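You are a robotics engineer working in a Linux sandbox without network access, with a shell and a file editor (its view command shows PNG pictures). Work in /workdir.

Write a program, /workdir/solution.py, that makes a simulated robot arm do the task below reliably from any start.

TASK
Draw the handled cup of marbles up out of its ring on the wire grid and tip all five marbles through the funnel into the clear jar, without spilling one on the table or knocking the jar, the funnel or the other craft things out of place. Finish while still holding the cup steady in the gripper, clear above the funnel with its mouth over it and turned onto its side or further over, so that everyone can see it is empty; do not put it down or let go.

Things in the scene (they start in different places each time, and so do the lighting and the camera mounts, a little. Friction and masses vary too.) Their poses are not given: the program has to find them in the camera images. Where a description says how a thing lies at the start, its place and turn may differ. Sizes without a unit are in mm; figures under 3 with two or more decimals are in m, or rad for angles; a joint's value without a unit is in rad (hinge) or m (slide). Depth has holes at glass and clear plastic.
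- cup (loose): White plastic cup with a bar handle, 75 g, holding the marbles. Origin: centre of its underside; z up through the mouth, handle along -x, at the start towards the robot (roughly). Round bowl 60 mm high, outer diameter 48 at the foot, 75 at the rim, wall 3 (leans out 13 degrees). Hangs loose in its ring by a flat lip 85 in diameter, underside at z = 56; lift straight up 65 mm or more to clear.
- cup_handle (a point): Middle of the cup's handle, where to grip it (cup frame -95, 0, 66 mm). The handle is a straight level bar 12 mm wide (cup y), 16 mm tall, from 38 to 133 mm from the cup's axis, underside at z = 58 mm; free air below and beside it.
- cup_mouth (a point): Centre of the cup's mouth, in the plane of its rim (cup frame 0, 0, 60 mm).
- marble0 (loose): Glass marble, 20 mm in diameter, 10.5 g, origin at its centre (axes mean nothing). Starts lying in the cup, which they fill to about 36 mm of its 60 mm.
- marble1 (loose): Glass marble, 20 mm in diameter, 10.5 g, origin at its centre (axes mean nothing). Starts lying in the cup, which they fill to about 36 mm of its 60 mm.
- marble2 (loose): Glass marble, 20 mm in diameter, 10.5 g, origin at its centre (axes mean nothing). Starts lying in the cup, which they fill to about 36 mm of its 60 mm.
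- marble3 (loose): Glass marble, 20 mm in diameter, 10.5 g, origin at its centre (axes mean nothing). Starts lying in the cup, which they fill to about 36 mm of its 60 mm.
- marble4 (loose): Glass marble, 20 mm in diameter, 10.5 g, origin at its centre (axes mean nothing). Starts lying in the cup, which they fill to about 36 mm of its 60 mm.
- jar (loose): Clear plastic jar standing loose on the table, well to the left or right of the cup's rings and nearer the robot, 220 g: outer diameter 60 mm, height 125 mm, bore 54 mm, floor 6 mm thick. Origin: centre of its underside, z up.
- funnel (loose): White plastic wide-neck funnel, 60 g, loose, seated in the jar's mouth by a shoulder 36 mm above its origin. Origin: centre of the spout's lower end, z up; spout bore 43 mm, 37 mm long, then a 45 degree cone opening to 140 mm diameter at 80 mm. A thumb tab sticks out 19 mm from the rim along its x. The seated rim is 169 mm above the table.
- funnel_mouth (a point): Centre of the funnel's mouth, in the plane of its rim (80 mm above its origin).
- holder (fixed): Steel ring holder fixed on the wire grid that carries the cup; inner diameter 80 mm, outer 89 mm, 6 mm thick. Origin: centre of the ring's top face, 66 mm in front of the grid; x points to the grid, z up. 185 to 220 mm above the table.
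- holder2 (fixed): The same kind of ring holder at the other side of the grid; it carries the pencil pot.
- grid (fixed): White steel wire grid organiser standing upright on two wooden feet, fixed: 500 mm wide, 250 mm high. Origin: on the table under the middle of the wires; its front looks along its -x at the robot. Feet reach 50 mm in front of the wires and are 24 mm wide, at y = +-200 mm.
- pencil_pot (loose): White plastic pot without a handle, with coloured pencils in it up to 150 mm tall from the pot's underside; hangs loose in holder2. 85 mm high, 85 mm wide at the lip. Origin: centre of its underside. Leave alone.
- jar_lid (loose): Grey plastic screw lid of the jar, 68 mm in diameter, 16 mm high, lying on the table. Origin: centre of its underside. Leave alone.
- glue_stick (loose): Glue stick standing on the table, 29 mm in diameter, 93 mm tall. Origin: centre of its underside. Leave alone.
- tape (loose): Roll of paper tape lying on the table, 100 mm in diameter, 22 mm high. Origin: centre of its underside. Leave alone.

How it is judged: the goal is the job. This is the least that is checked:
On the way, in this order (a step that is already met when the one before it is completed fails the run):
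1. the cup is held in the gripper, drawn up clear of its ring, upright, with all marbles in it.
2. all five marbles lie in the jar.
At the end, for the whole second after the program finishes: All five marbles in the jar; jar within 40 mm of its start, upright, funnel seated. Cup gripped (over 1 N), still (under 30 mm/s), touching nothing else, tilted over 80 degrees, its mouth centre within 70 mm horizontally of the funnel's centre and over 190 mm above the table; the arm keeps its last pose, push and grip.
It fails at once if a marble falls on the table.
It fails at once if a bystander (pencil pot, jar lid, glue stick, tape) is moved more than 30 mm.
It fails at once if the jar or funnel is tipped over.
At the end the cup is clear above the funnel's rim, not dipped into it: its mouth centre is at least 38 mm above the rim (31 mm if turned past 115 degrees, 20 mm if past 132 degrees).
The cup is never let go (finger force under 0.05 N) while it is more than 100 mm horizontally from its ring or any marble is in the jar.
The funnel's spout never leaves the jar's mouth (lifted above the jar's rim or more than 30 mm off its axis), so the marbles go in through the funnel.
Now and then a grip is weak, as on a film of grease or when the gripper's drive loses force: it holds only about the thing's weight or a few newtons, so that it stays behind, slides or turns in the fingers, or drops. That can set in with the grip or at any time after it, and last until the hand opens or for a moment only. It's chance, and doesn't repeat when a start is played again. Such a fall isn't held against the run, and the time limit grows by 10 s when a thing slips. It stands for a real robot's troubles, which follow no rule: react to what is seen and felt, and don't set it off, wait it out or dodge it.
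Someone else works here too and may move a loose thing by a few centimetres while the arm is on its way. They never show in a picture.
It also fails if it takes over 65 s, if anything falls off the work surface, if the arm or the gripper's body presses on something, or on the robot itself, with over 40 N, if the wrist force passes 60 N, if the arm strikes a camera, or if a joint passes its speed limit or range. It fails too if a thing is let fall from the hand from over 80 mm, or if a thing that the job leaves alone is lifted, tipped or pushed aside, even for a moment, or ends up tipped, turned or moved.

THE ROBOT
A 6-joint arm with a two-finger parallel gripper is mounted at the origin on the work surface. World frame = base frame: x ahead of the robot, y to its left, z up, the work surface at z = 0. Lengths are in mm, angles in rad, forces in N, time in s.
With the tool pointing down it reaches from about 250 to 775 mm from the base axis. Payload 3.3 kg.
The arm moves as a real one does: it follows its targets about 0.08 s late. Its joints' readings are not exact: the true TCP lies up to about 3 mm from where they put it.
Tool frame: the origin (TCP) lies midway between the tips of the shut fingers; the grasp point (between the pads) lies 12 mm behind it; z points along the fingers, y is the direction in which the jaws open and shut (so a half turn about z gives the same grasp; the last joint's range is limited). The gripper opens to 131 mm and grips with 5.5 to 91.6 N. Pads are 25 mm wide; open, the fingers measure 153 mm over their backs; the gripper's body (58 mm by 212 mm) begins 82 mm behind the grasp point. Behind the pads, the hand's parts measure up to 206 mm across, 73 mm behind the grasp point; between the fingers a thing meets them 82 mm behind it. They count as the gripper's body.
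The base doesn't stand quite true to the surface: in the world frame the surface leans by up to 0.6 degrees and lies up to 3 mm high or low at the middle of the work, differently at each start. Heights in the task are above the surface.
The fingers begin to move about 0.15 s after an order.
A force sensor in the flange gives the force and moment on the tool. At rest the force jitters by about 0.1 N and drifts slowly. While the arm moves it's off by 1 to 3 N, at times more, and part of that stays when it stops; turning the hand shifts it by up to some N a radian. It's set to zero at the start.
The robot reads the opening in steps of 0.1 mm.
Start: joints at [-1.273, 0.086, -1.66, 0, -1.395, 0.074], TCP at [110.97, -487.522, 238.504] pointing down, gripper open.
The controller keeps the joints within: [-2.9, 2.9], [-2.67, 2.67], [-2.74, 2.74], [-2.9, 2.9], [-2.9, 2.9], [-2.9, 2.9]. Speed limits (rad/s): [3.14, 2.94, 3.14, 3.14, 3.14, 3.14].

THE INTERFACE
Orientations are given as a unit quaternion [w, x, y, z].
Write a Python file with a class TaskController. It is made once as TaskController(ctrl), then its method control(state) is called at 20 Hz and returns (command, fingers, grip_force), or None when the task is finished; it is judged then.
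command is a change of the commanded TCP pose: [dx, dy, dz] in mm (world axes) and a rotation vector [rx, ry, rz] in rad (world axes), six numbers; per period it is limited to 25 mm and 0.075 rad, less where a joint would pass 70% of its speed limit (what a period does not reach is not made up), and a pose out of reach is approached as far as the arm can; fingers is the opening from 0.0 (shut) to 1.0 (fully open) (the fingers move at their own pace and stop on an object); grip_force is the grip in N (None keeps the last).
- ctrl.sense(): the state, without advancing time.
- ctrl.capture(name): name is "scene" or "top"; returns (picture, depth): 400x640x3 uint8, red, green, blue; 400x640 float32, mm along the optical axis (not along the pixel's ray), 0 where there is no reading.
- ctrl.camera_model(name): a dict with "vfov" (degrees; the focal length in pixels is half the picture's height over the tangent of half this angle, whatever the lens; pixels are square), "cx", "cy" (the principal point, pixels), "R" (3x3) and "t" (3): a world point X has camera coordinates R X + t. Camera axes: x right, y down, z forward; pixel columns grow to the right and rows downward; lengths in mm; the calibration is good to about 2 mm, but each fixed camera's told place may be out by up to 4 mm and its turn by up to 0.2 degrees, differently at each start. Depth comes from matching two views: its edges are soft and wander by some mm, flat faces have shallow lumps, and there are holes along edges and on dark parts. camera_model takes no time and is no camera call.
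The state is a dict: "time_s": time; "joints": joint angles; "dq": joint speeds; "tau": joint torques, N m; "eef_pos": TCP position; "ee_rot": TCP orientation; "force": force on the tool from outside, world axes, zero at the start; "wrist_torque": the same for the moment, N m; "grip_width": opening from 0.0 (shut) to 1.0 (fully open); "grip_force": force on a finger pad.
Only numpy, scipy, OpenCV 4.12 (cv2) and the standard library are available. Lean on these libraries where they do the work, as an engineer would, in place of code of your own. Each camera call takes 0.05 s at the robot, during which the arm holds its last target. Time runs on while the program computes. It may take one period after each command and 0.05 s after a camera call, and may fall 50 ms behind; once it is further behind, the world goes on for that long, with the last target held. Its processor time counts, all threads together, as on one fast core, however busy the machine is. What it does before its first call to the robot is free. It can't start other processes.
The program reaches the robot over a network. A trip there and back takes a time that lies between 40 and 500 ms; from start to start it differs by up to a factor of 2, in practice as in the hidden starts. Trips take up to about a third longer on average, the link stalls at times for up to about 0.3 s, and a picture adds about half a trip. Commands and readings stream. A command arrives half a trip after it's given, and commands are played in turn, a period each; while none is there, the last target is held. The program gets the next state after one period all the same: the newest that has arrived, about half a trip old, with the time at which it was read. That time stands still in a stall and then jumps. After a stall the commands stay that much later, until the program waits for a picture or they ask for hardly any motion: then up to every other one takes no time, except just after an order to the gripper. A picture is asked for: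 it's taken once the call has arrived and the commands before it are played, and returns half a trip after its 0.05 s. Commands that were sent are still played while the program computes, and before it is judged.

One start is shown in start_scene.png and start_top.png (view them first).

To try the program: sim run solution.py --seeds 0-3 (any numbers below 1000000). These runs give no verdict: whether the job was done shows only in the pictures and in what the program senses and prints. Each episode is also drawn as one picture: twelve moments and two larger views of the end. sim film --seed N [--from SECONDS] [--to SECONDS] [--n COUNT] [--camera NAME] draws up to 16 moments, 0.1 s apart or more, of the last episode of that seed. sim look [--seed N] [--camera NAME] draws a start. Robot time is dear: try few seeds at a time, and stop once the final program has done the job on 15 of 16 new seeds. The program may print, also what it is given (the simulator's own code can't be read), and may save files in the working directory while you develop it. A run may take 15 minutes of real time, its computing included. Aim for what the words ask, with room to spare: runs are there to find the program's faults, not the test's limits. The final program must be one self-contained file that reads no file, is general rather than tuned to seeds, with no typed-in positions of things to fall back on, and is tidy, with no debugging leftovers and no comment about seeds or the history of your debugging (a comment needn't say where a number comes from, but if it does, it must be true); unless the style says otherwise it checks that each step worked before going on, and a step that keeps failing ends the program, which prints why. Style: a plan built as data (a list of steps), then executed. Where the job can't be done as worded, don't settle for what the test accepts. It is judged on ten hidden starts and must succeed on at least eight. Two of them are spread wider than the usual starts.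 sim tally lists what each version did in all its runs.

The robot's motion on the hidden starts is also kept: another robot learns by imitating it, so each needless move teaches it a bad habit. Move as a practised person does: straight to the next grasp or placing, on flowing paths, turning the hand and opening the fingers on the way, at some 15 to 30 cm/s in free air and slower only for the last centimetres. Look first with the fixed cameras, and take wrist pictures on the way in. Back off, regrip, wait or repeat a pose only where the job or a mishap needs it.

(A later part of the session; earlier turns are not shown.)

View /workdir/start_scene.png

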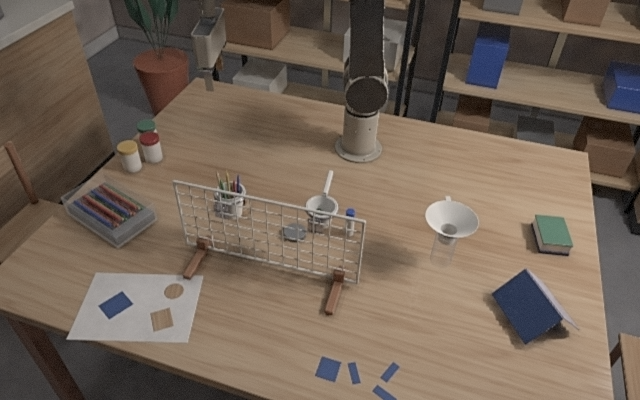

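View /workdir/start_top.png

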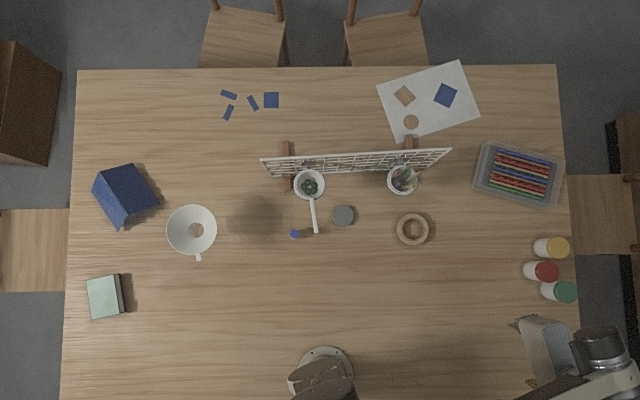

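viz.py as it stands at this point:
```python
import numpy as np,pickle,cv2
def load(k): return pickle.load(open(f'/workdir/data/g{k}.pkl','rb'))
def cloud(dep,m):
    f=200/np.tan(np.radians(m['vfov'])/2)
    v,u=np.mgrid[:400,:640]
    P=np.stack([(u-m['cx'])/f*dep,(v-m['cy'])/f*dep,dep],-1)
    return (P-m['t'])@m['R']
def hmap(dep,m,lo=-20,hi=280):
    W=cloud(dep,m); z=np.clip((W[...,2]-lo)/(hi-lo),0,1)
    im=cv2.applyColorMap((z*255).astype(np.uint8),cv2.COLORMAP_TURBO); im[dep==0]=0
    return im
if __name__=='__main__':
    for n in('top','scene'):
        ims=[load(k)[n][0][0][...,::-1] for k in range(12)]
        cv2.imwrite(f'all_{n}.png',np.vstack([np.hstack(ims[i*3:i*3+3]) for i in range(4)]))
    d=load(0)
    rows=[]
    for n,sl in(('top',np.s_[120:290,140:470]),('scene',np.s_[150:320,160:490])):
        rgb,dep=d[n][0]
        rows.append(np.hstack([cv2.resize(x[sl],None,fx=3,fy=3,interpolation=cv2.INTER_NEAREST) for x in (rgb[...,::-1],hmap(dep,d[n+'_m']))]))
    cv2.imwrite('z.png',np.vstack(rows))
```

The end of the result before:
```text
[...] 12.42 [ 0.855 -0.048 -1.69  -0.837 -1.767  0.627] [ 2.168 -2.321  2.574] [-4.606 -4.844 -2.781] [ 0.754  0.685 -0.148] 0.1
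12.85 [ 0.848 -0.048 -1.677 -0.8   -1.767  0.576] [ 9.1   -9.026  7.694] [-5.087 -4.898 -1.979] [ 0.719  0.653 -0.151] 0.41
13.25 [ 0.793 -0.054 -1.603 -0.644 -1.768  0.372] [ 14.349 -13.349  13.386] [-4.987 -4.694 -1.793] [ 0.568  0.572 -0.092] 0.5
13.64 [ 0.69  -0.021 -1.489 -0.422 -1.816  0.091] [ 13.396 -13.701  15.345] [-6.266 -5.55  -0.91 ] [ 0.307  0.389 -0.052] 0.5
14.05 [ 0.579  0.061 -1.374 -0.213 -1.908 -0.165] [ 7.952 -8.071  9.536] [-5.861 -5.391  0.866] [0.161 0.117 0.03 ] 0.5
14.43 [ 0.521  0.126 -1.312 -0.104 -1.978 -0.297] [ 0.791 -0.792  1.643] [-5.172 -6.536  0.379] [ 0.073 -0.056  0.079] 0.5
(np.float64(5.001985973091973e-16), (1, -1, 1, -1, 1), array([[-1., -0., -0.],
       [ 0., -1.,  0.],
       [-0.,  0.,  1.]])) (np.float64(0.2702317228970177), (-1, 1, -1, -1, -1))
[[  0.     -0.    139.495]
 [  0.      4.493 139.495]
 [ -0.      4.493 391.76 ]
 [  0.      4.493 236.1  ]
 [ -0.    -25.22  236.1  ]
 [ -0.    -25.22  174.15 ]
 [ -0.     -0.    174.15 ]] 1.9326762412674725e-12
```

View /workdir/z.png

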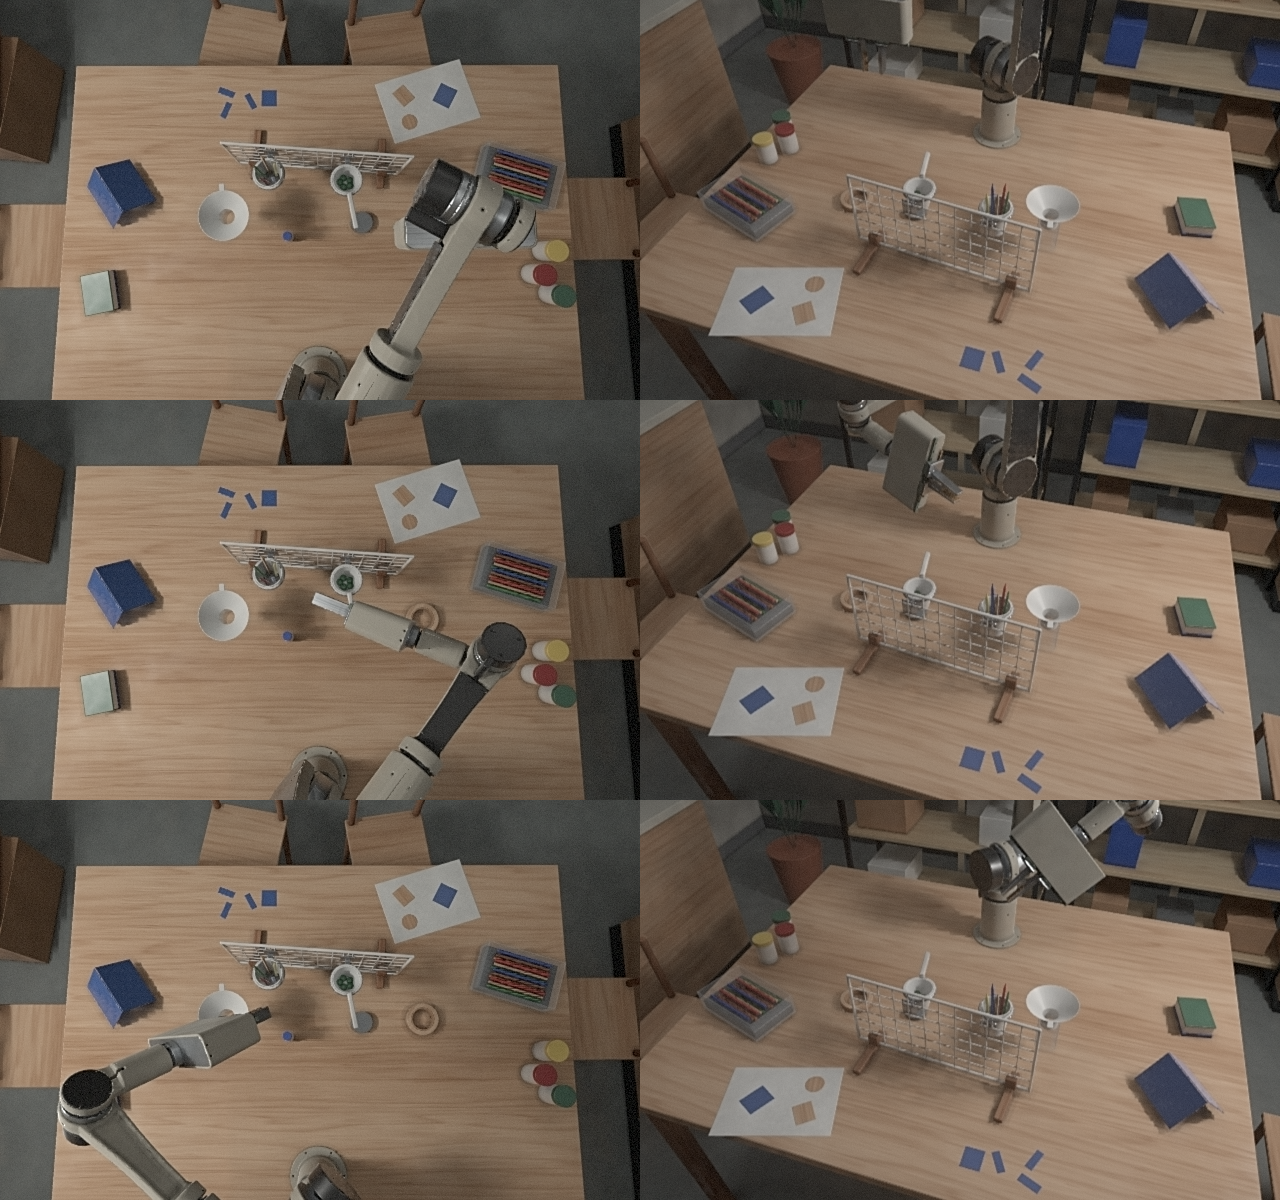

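```bash
cd /workdir; cat > t1.py <<'E'
from viz import *
np.set_printoptions(precision=2,suppress=True,linewidth=200)
ims=[]
for k in range(12):
    d=load(k); out=[]
    for n in('top','scene'):
        m=d[n+'_m'];W=cloud(d[n][0][1],m); ok=(d[n][0][1]>0)&(abs(W[...,2])<20)&(W[...,0]>100)&(W[...,0]<850)&(abs(W[...,1])<550)
        P=W[ok];A=np.c_[P[:,0]-500,P[:,1],np.ones(len(P))];w=np.ones(len(P),bool)
        for i in range(4):
            c=np.linalg.lstsq(A[w],P[w,2],rcond=None)[0];r=P[:,2]-A@c;w=abs(r)<2.5*r[w].std()
        out.append((np.r_[np.degrees(c[:2]),c[2],r[w].std()],-m['R'].T@m['t']))
        if k<3:
            res=W[...,2]-(c[0]*(W[...,0]-500)+c[1]*W[...,1]+c[2])
            ims.append(cv2.applyColorMap(np.clip(res*12+128,0,255).astype(np.uint8),cv2.COLORMAP_TURBO))
    print(k,*out[0],*out[1])
cv2.imwrite('z.png',np.vstack([np.hstack(ims[i*2:i*2+2]) for i in range(3)]))
d=load(0);W=cloud(d['top'][0][1],d['top_m']);z=W[...,2]*(d['top'][0][1]>0)
print(z[138:203:2,330:368].astype(int))
print(d['top'][0][0][185,348:366].T)
E
python3 t1.py
```

View /workdir/z.png

```text
0 [0.26 0.42 1.69 2.73] [ 366.41   11.85 1307.05] [ 0.09  0.62 -4.12  2.75] [1474.43  293.71 1094.81]
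1 [0.56 0.03 2.4  2.74] [ 368.99    0.24 1305.45] [ 0.61  0.07 -1.27  2.74] [1464.04  282.25 1100.79]
2 [-0.54  0.17 -1.56  2.77] [ 369.84    3.73 1305.78] [-0.44  0.07 -1.14  2.67] [1467.13  275.34 1059.26]
3 [-0.01  0.4   3.69  2.64] [ 374.28  -13.96 1284.71] [-0.24  0.41 10.5   2.68] [1456.6   290.59 1108.04]
4 [-0.43 -0.13  1.3   2.73] [ 367.38   -7.49 1312.84] [-0.37 -0.04  7.7   2.65] [1479.11  313.02 1087.47]
5 [-0.02  0.52 -4.04  2.7 ] [ 368.18    4.37 1295.3 ] [-0.15  0.43  2.42  2.71] [1461.98  273.91 1091.94]
6 [ 0.38  0.42 -1.17  2.7 ] [ 350.29  -15.82 1288.8 ] [0.1  0.48 3.98 2.62] [1446.17  269.23 1074.14]
7 [-0.41 -0.08  3.1   2.68] [ 405.25  -13.25 1300.2 ] [-0.37  0.08  2.07  2.71] [1465.4   287.36 1092.85]
8 [-0.19 -0.05  0.22  2.69] [ 394.51   14.16 1299.06] [-0.09 -0.21 -0.07  2.7 ] [1492.26  295.66 1061.97]
9 [-0.35 -0.22 -2.47  2.73] [ 375.89    6.53 1308.59] [-0.31 -0.05 -0.5   2.7 ] [1472.38  306.53 1069.28]
10 [-0.43  0.37  4.34  2.74] [ 403.59   -9.85 1316.83] [-0.23  0.25  1.28  2.72] [1466.97  295.72 1084.72]
11 [ 0.09 -0.23 -0.26  2.74] [ 360.94   -0.13 1311.21] [ 0.09 -0.26 -4.43  2.71] [1447.27  316.21 1090.4 ]
[[53 22 20 ... 34 27 30]
 [67  0  0 ...  0  0  0]
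 [17 17 18 ...  0 23 34]
 ...
 [ 0  0  1 ...  3  0  2]
 [ 0 -1 -2 ...  0 -5  2]
 [ 0  0 -1 ...  0 -2  0]]
[[132 133 133 132 120 123 147 172 159 158 143 110 120 122 126 130 133 132]
 [112 113 113 113 103 109 137 166 154 152 135  99 105 104 107 110 112 111]
 [ 88  90  90  92  84  93 124 157 147 145 126  86  89  84  85  88  89  88]]
```

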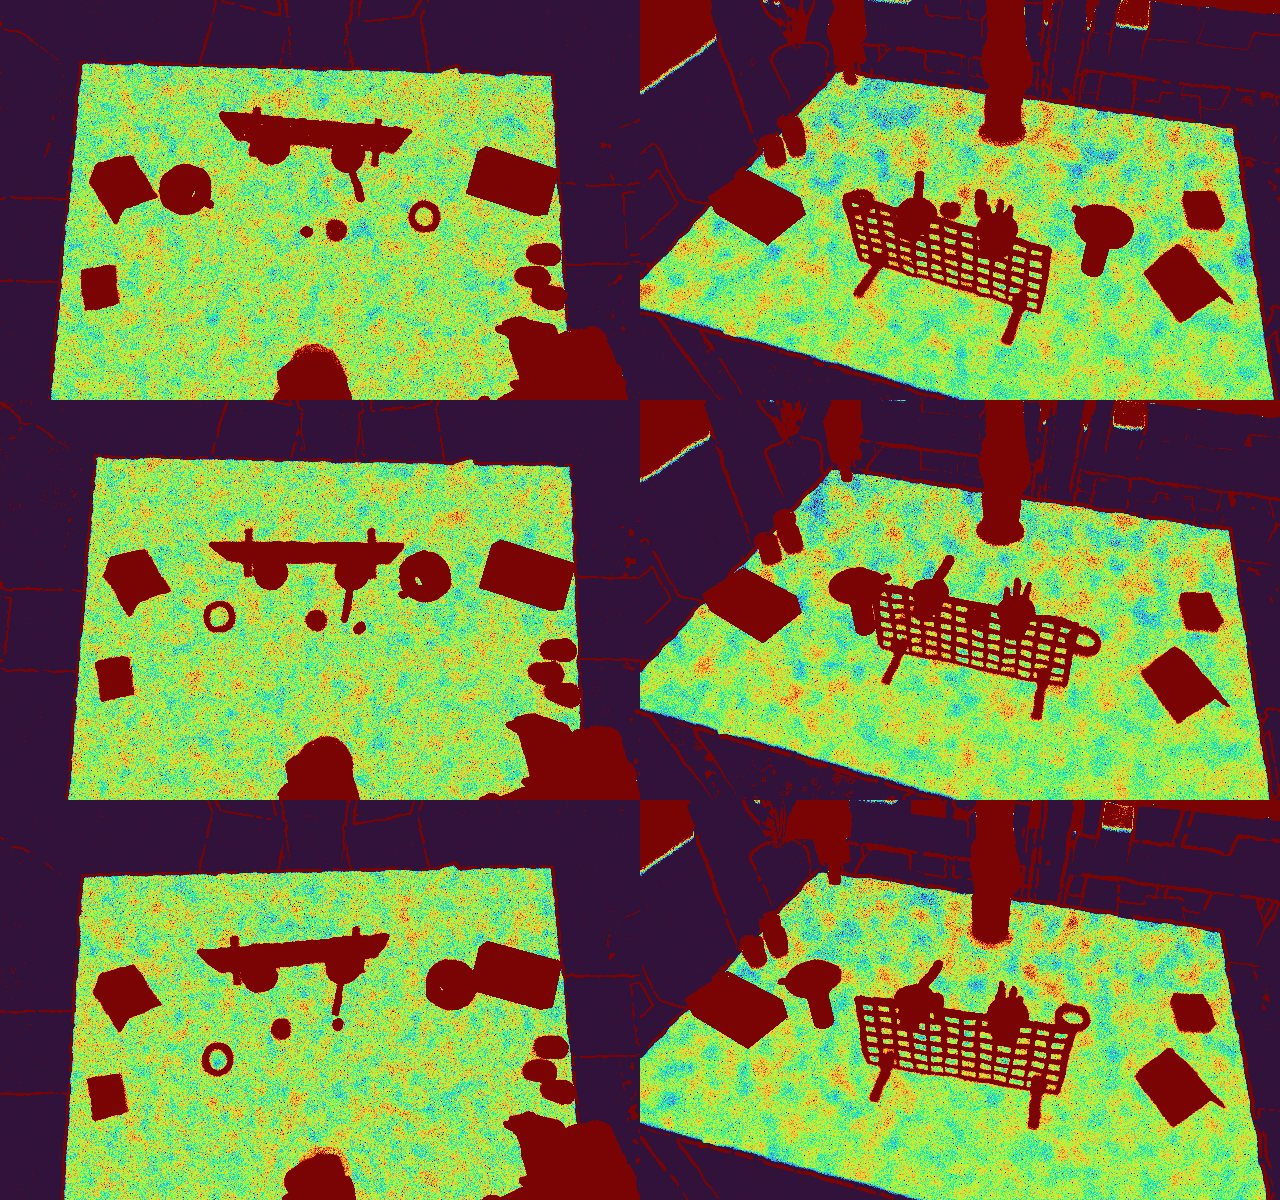

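```bash
cd /workdir; cat > solution.py <<'E'
"""Lift the cup of marbles out of its ring and pour it through the funnel into the jar.

Lengths are in mm. Poses are 4x4 matrices (or stacks of them) in the robot's base frame.
"""
import cv2
import numpy as np
from scipy.ndimage import gaussian_filter1d
from scipy.optimize import least_squares
from scipy.spatial import cKDTree
from scipy.spatial.transform import Rotation

cv2.setNumThreads(1)

PERIOD = 0.05
UP = np.array([0.0, 0.0, 1.0])

# The things, as the task describes them.
CUP_MOUTH = np.array([0.0, 0.0, 60.0])
CUP_LIP_Z = 56.0
HANDLE_CENTRE = np.array([-85.5, 0.0, 66.0])
HANDLE_HALF = np.array([47.5, 6.0, 8.0])
HANDLE_GRIP = np.array([-90.0, 0.0, 67.0])
RING_HEIGHTS = (185.0, 220.0)
FUNNEL_RIM_Z = 169.0
FUNNEL_RADIUS = 70.0

# The arm: axis of each joint, and the link that follows it.
SHOULDER = np.array([0.0, 0.0, 278.99])
JOINT_AXES = np.array([[0, 0, 1], [0, 1, 0], [0, -1, 0], [0, 0, 1], [0, -1, 0], [0, 0, 1]], float)
LINKS = np.array([[0, 0, 0], [0, 13.48, 391.76], [0, 0, 472.2], [0, -50.44, 0], [0, 0, 0], [0, 0, 348.3]])
JOINT_LIMITS = np.array([2.9, 2.67, 2.74, 2.9, 2.9, 2.9])
FULL_OPENING = 131.0
PAD_OFFSET = 12.0

# How the job is done.
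GRASP_PITCH = np.radians(33)
OPENING = 56.0
GRIP_FORCE = 70.0
STANDOFF = 40.0
LIFT = 82.0
POUR_BEARING = np.radians(65)
READY_TILT = np.radians(35)
FINAL_TILT = np.radians(108)
FREE_SPEED = 280.0
TURN_SPEED = 1.0
JOINT_SPEED = 1.5


class StepFailed(Exception):
    """A step's check did not pass. `redo` names the step to go on from; None ends the program."""

    def __init__(self, why, redo=None):
        super().__init__(why)
        self.redo = redo


# ---------------------------------------------------------------- geometry

def pose(position=(0, 0, 0), rotvec=(0, 0, 0)):
    position, rotvec = np.broadcast_arrays(np.asarray(position, float), np.asarray(rotvec, float))
    T = np.zeros(position.shape[:-1] + (4, 4))
    T[..., :3, :3] = Rotation.from_rotvec(rotvec.reshape(-1, 3).copy()).as_matrix().reshape(T.shape[:-2] + (3, 3))
    T[..., :3, 3] = position
    T[..., 3, 3] = 1.0
    return T


def apply(T, points):
    """Points (n, 3) carried by a pose or by each of a stack of poses."""
    return points @ np.swapaxes(T[..., :3, :3], -1, -2) + T[..., None, :3, 3]


def place(T, point):
    return T[..., :3, :3] @ point + T[..., :3, 3]


def difference(A, B):
    """The shift and rotation vector, in world axes, that take pose A to pose B."""
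    turn = B[..., :3, :3] @ np.swapaxes(A[..., :3, :3], -1, -2)
    rotvec = Rotation.from_matrix(turn.reshape(-1, 3, 3)).as_rotvec().reshape(turn.shape[:-2] + (3,))
    return np.concatenate([B[..., :3, 3] - A[..., :3, 3], rotvec], -1)


def moved(T, step):
    """The inverse of `difference`: pose T after a shift and a turn about its own origin."""
    out = pose(rotvec=step[..., 3:]) @ T
    out[..., :3, 3] = T[..., :3, 3] + step[..., :3]
    return out


def tilt_of(T):
    return np.arccos(np.clip(T[..., 2, 2], -1, 1))


def ease(u, start=0.0, end=1.0):
    u = np.clip((u - start) / (end - start), 0, 1)
    return u * u * (3 - 2 * u)


def curve(A, B, leave=(0, 0, 0), arrive=(0, 0, 0), turn=(0.0, 1.0), count=60):
    """Poses from A to B on the straight line bent by `leave` and `arrive`, turning over the share `turn` of it."""
    u = np.linspace(0, 1, count)[:, None]
    step = difference(A, B)
    shift = u * step[:3] + 3 * u * (1 - u) * ((1 - u) * np.asarray(leave) + u * np.asarray(arrive))
    return moved(A, np.hstack([shift, ease(u, *turn) * step[3:]]))


# ---------------------------------------------------------------- the arm

def forward(q):
    """Tool poses, joint origins and joint axes for a stack of joint vectors."""
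    R = np.broadcast_to(np.eye(3), (len(q), 3, 3))
    p = np.broadcast_to(SHOULDER, (len(q), 3))
    origins, axes = [], []
    for angle, axis, link in zip(q.T, JOINT_AXES, LINKS):
        origins.append(p)
        axes.append(R @ axis)
        R = R @ Rotation.from_rotvec(angle[:, None] * axis).as_matrix()
        p = p + R @ link
    T = pose(p)
    T[:, :3, :3] = R * [-1, -1, 1]
    return T, np.stack(origins, 1), np.stack(axes, 1)


def follow(paths, joints):
    """Joints (paths, poses, 6) along each tool path, and the worst miss in mm on each."""
    q = np.tile(joints, (len(paths), 1))
    track, miss = [], np.zeros(len(paths))
    for goal in np.swapaxes(paths, 0, 1):
        for _ in range(3):
            T, origins, axes = forward(q)
            error = difference(T, goal) * [1, 1, 1, 300, 300, 300]
            J = np.concatenate([np.cross(axes, T[:, None, :3, 3] - origins), 300 * axes], 2)
            q = q + np.linalg.solve(J @ np.swapaxes(J, 1, 2) + 4 * np.eye(6), J @ error[..., None])[..., 0]
        miss = np.maximum(miss, np.linalg.norm(error, axis=1))
        track.append(q)
    return np.stack(track, 1), miss


def timed(path, joints, speed, turn_speed=TURN_SPEED, ramp=0.4):
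    """One pose per period along a path, within the speeds (numbers, or one per pose), with soft ends."""
    steps = difference(path[:-1], path[1:])
    sparse = np.unique(np.linspace(0, len(path) - 1, 12).astype(int))
    track = follow(path[None, sparse], joints)[0][0]
    joint_step = np.repeat(np.abs(np.diff(track, axis=0)).max(1) / np.diff(sparse), np.diff(sparse))
    spans = np.max([np.linalg.norm(steps[:, :3], axis=1) / np.broadcast_to(speed, len(path))[1:],
                    np.linalg.norm(steps[:, 3:], axis=1) / np.broadcast_to(turn_speed, len(path))[1:],
                    joint_step / JOINT_SPEED], axis=0)
    clock = np.r_[0, np.cumsum(gaussian_filter1d(spans, 1.5, mode="nearest") + 1e-6)]
    t = np.arange(PERIOD / 2, clock[-1] + ramp, PERIOD)
    progress = np.cumsum(ease(t, 0, ramp) * ease(t[::-1], 0, ramp))
    index = np.interp(progress / progress[-1] * clock[-1], clock, np.arange(len(path)))
    whole = np.minimum(index.astype(int), len(steps) - 1)
    return moved(path[whole], (index - whole)[:, None] * steps[whole])


# ---------------------------------------------------------------- seeing

class View:
    """One picture with its depth as world points."""

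    def __init__(self, picture, depth, model, scale=None):
        self.picture = picture
        self.R, self.t = np.asarray(model["R"]), np.asarray(model["t"])
        self.eye = -self.R.T @ self.t
        self.focal = depth.shape[0] / 2 / np.tan(np.radians(model["vfov"]) / 2)
        self.centre = np.array([model["cx"], model["cy"]])
        rows, columns = np.nonzero(depth > 0)
        rays = np.c_[(np.c_[columns, rows] - self.centre) / self.focal, np.ones(len(rows))]
        offsets = (rays * depth[rows, columns, None]) @ self.R
        self.scale = scale or self._table_scale(offsets)
        self.depth = depth * self.scale
        points = self.eye + offsets * self.scale
        self.points = points[points[:, 2] > 30]

    def _table_scale(self, offsets):
        """The depth factor that puts the table in front of the robot at height zero."""
        x, y, z = (self.eye + offsets).T
        table = (np.abs(z) < 25) & (x > 250) & (x < 750) & (np.abs(y) < 400)
        return self.eye[2] / (self.eye[2] - np.median(z[table]))

    def project(self, points):
        """Rows, columns and depths of world points."""
        local = points @ self.R.T + self.t
        pixel = np.rint(local[..., :2] / local[..., 2:] * self.focal + self.centre).astype(int)
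        height, width = self.depth.shape
        return np.clip(pixel[..., 1], 0, height - 1), np.clip(pixel[..., 0], 0, width - 1), local[..., 2]

    def gap(self, points):
        """How far behind each point the seen surface lies; NaN where there is no reading."""
        rows, columns, depth = self.project(points)
        seen = self.depth[rows, columns]
        return np.where(seen > 0, seen - depth, np.nan)


class Floor:
    """A grid of cells over the table, for finding round things by voting."""
    CELL = 4.0
    CORNER = np.array([100.0, -700.0])
    SHAPE = (210, 350)

    @classmethod
    def votes(cls, points, inner, outer):
        """For each cell, the share of the band from `inner` to `outer` round it that holds points."""
        cells = np.rint((points[:, :2] - cls.CORNER) / cls.CELL).astype(int)
        cells = cells[((cells >= 0) & (cells < cls.SHAPE)).all(1)]
        filled = np.zeros(cls.SHAPE, np.float32)
        filled[cells[:, 0], cells[:, 1]] = 1
        reach = int(outer / cls.CELL) + 1
        radius = np.hypot(*np.mgrid[-reach:reach + 1, -reach:reach + 1]) * cls.CELL
        band = ((radius >= inner) & (radius <= outer)).astype(np.float32)
        return cv2.filter2D(filled, -1, band / band.sum(), borderType=cv2.BORDER_CONSTANT)

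    @classmethod
    def peaks(cls, votes, count):
        votes = votes.copy()
        for _ in range(count):
            column, row = cv2.minMaxLoc(votes)[3]
            yield cls.CORNER + cls.CELL * np.array([row, column])
            cv2.circle(votes, (column, row), 10, 0, -1)


def between(points, low, high):
    return points[(points[:, 2] > low) & (points[:, 2] < high)]


def find_funnel(views):
    """The centre of the funnel's mouth, or None."""
    points = between(np.vstack([view.points for view in views]), FUNNEL_RIM_Z - 42, FUNNEL_RIM_Z + 2)
    votes = sum(Floor.votes(between(points, FUNNEL_RIM_Z - drop - 4, FUNNEL_RIM_Z - drop + 4),
                            FUNNEL_RADIUS - drop - 7, FUNNEL_RADIUS - drop + 3) for drop in (6, 14, 22, 30))

    def off_cone(mouth, near):
        return np.linalg.norm(near[:, :2] - mouth[:2], axis=1) - (FUNNEL_RADIUS - 2 + near[:, 2] - mouth[2])

    best, support = None, 250
    for centre in Floor.peaks(votes, 2):
        near = points[np.linalg.norm(points[:, :2] - centre, axis=1) < FUNNEL_RADIUS - 4]
        if len(near) > support:
            fit = least_squares(off_cone, np.r_[centre, FUNNEL_RIM_Z], args=(near,), loss="cauchy", f_scale=4, ftol=1e-4)
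            inliers = np.sum(np.abs(fit.fun) < 6)
            if inliers > support and abs(fit.x[2] - FUNNEL_RIM_Z) < 15:
                best, support = fit.x, inliers
    return best


def cup_distance(points):
    """Signed distance to the cup's surface of points in the cup's frame."""
    profile = np.c_[np.hypot(points[:, 0], points[:, 1]), points[:, 2]]
    beyond = np.abs(points - HANDLE_CENTRE) - HANDLE_HALF
    distance = np.linalg.norm(np.maximum(beyond, 0), axis=1) + np.minimum(beyond.max(1), 0)
    outline = np.array([[0, 1.5], [22.5, 1.5], [36, 58.5], [41, 58.5]])
    for a, b in zip(outline, outline[1:]):
        along = np.clip((profile - a) @ (b - a) / np.sum((b - a) ** 2), 0, 1)
        distance = np.minimum(distance, np.linalg.norm(profile - a - along[:, None] * (b - a), axis=1) - 1.5)
    return distance


def cup_samples():
    """Points spread over the cup's wall and along its handle."""
    angle = np.linspace(0, 2 * np.pi, 24, endpoint=False)
    wall = [np.c_[r * np.cos(angle), r * np.sin(angle), np.full(24, z)]
            for r, z in ((23, 4), (28, 24), (32, 42), (35, 54), (38, 60))]
    handle = np.c_[np.linspace(-128, -46, 40), np.zeros(40), np.full(40, 72)]
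    return np.vstack(wall + [handle])


CUP_SAMPLES = cup_samples()


def cup_score(views, poses):
    """Share of the cup that is seen where the poses put it, less the share that is seen through."""
    gaps = np.stack([view.gap(apply(poses, CUP_SAMPLES)) for view in views])
    return np.mean(np.exp(-np.nan_to_num(gaps / 8, nan=9) ** 2) - (gaps > 20), axis=(0, -1))


def fit_cup(points, model, start, slack):
    """Parameters of `model` (parameters -> cup pose) that fit the points, within about `slack` of `start`."""
    values = np.array(start, float)
    points = points[np.linalg.norm(points - place(model(values), CUP_MOUTH), axis=1) < 150]
    for reach in (12, 7):
        near = points[cup_distance(apply(np.linalg.inv(model(values)), points)) < reach]

        def residuals(x):
            return np.r_[cup_distance(apply(np.linalg.inv(model(x)), near)), 3 * (x - start) / slack]

        values = least_squares(residuals, values, loss="soft_l1", f_scale=2, x_scale=slack, ftol=1e-3, max_nfev=12).x
    return values


def upright(values):
    return pose(values[..., :3], values[..., 3:] * UP)


def refine_hanging_cup(view, guess):
    """x, y, z and heading of the upright cup near `guess`."""
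    return fit_cup(view.points, upright, guess, np.array([10, 10, 10, 0.2]))


def find_hanging_cup(top):
    """x, y, z and heading of the cup in its ring, or None: the round rim from which a thin bar sticks out."""
    points = between(top.points, RING_HEIGHTS[0] - 25, RING_HEIGHTS[1] + 35)
    guesses = []
    for centre in Floor.peaks(Floor.votes(points, 28, 42) - Floor.votes(points, 50, 60), 5):
        radius = np.linalg.norm(points[:, :2] - centre, axis=1)
        rim = points[(radius > 32) & (radius < 42), 2]
        if len(rim) > 20:
            base = np.percentile(rim, 75) - CUP_MOUTH[2]
            guesses += [(*centre, base + rise, heading) for rise in (-4, 3, 10)
                        for heading in np.radians(np.arange(-100, 100, 2.0))]
    if not guesses:
        return None
    guesses = np.array(guesses)
    cup = refine_hanging_cup(top, guesses[np.argmax(cup_score([top], upright(guesses)))])
    return cup if cup_score([top], upright(cup)) > 0.3 else None
E
cat > t2.py <<'E'
import time
from viz import load
from solution import *
np.set_printoptions(precision=1,suppress=True,linewidth=200)
for k in range(12):
    d=load(k); t=time.time()
    top=View(*d['top'][0],d['top_m']); sc=View(*d['scene'][0],d['scene_m']); t1=time.time()
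    top2=View(*d['top'][1],d['top_m'])
    c=find_hanging_cup(top); t2=time.time(); f=find_funnel([top]); t3=time.time();f2=find_funnel([sc])
    c2=refine_hanging_cup(sc,c); c3=refine_hanging_cup(top2,c)
    g=lambda c:np.r_[place(upright(c),HANDLE_GRIP),np.degrees(c[3])]
    print(k,g(c),g(c2)-g(c),g(c3)-g(c),'%.2f %.2f'%(cup_score([top],upright(c)),cup_score([sc],upright(c2))),f,f2-f,np.diff([t,t1,t2,t3])*1e3)
E
OMP_NUM_THREADS=1 python3 t2.py
```

```text
Traceback (most recent call last):
  File "/workdir/t2.py", line 10, in <module>
    c2=refine_hanging_cup(sc,c); c3=refine_hanging_cup(top2,c)
  File "/workdir/solution.py", line 297, in refine_hanging_cup
    return fit_cup(view.points, upright, guess, np.array([10, 10, 10, 0.2]))
  File "/workdir/solution.py", line 280, in fit_cup
    points = points[np.linalg.norm(points - place(model(values), CUP_MOUTH), axis=1) < 150]
                                                  ~~~~~^^^^^^^^
  File "/workdir/solution.py", line 292, in upright
    return pose(values[..., :3], values[..., 3:] * UP)
                ~~~~~~^^^^^^^^^
IndexError: too many indices for array: array is 0-dimensional, but 1 were indexed
```

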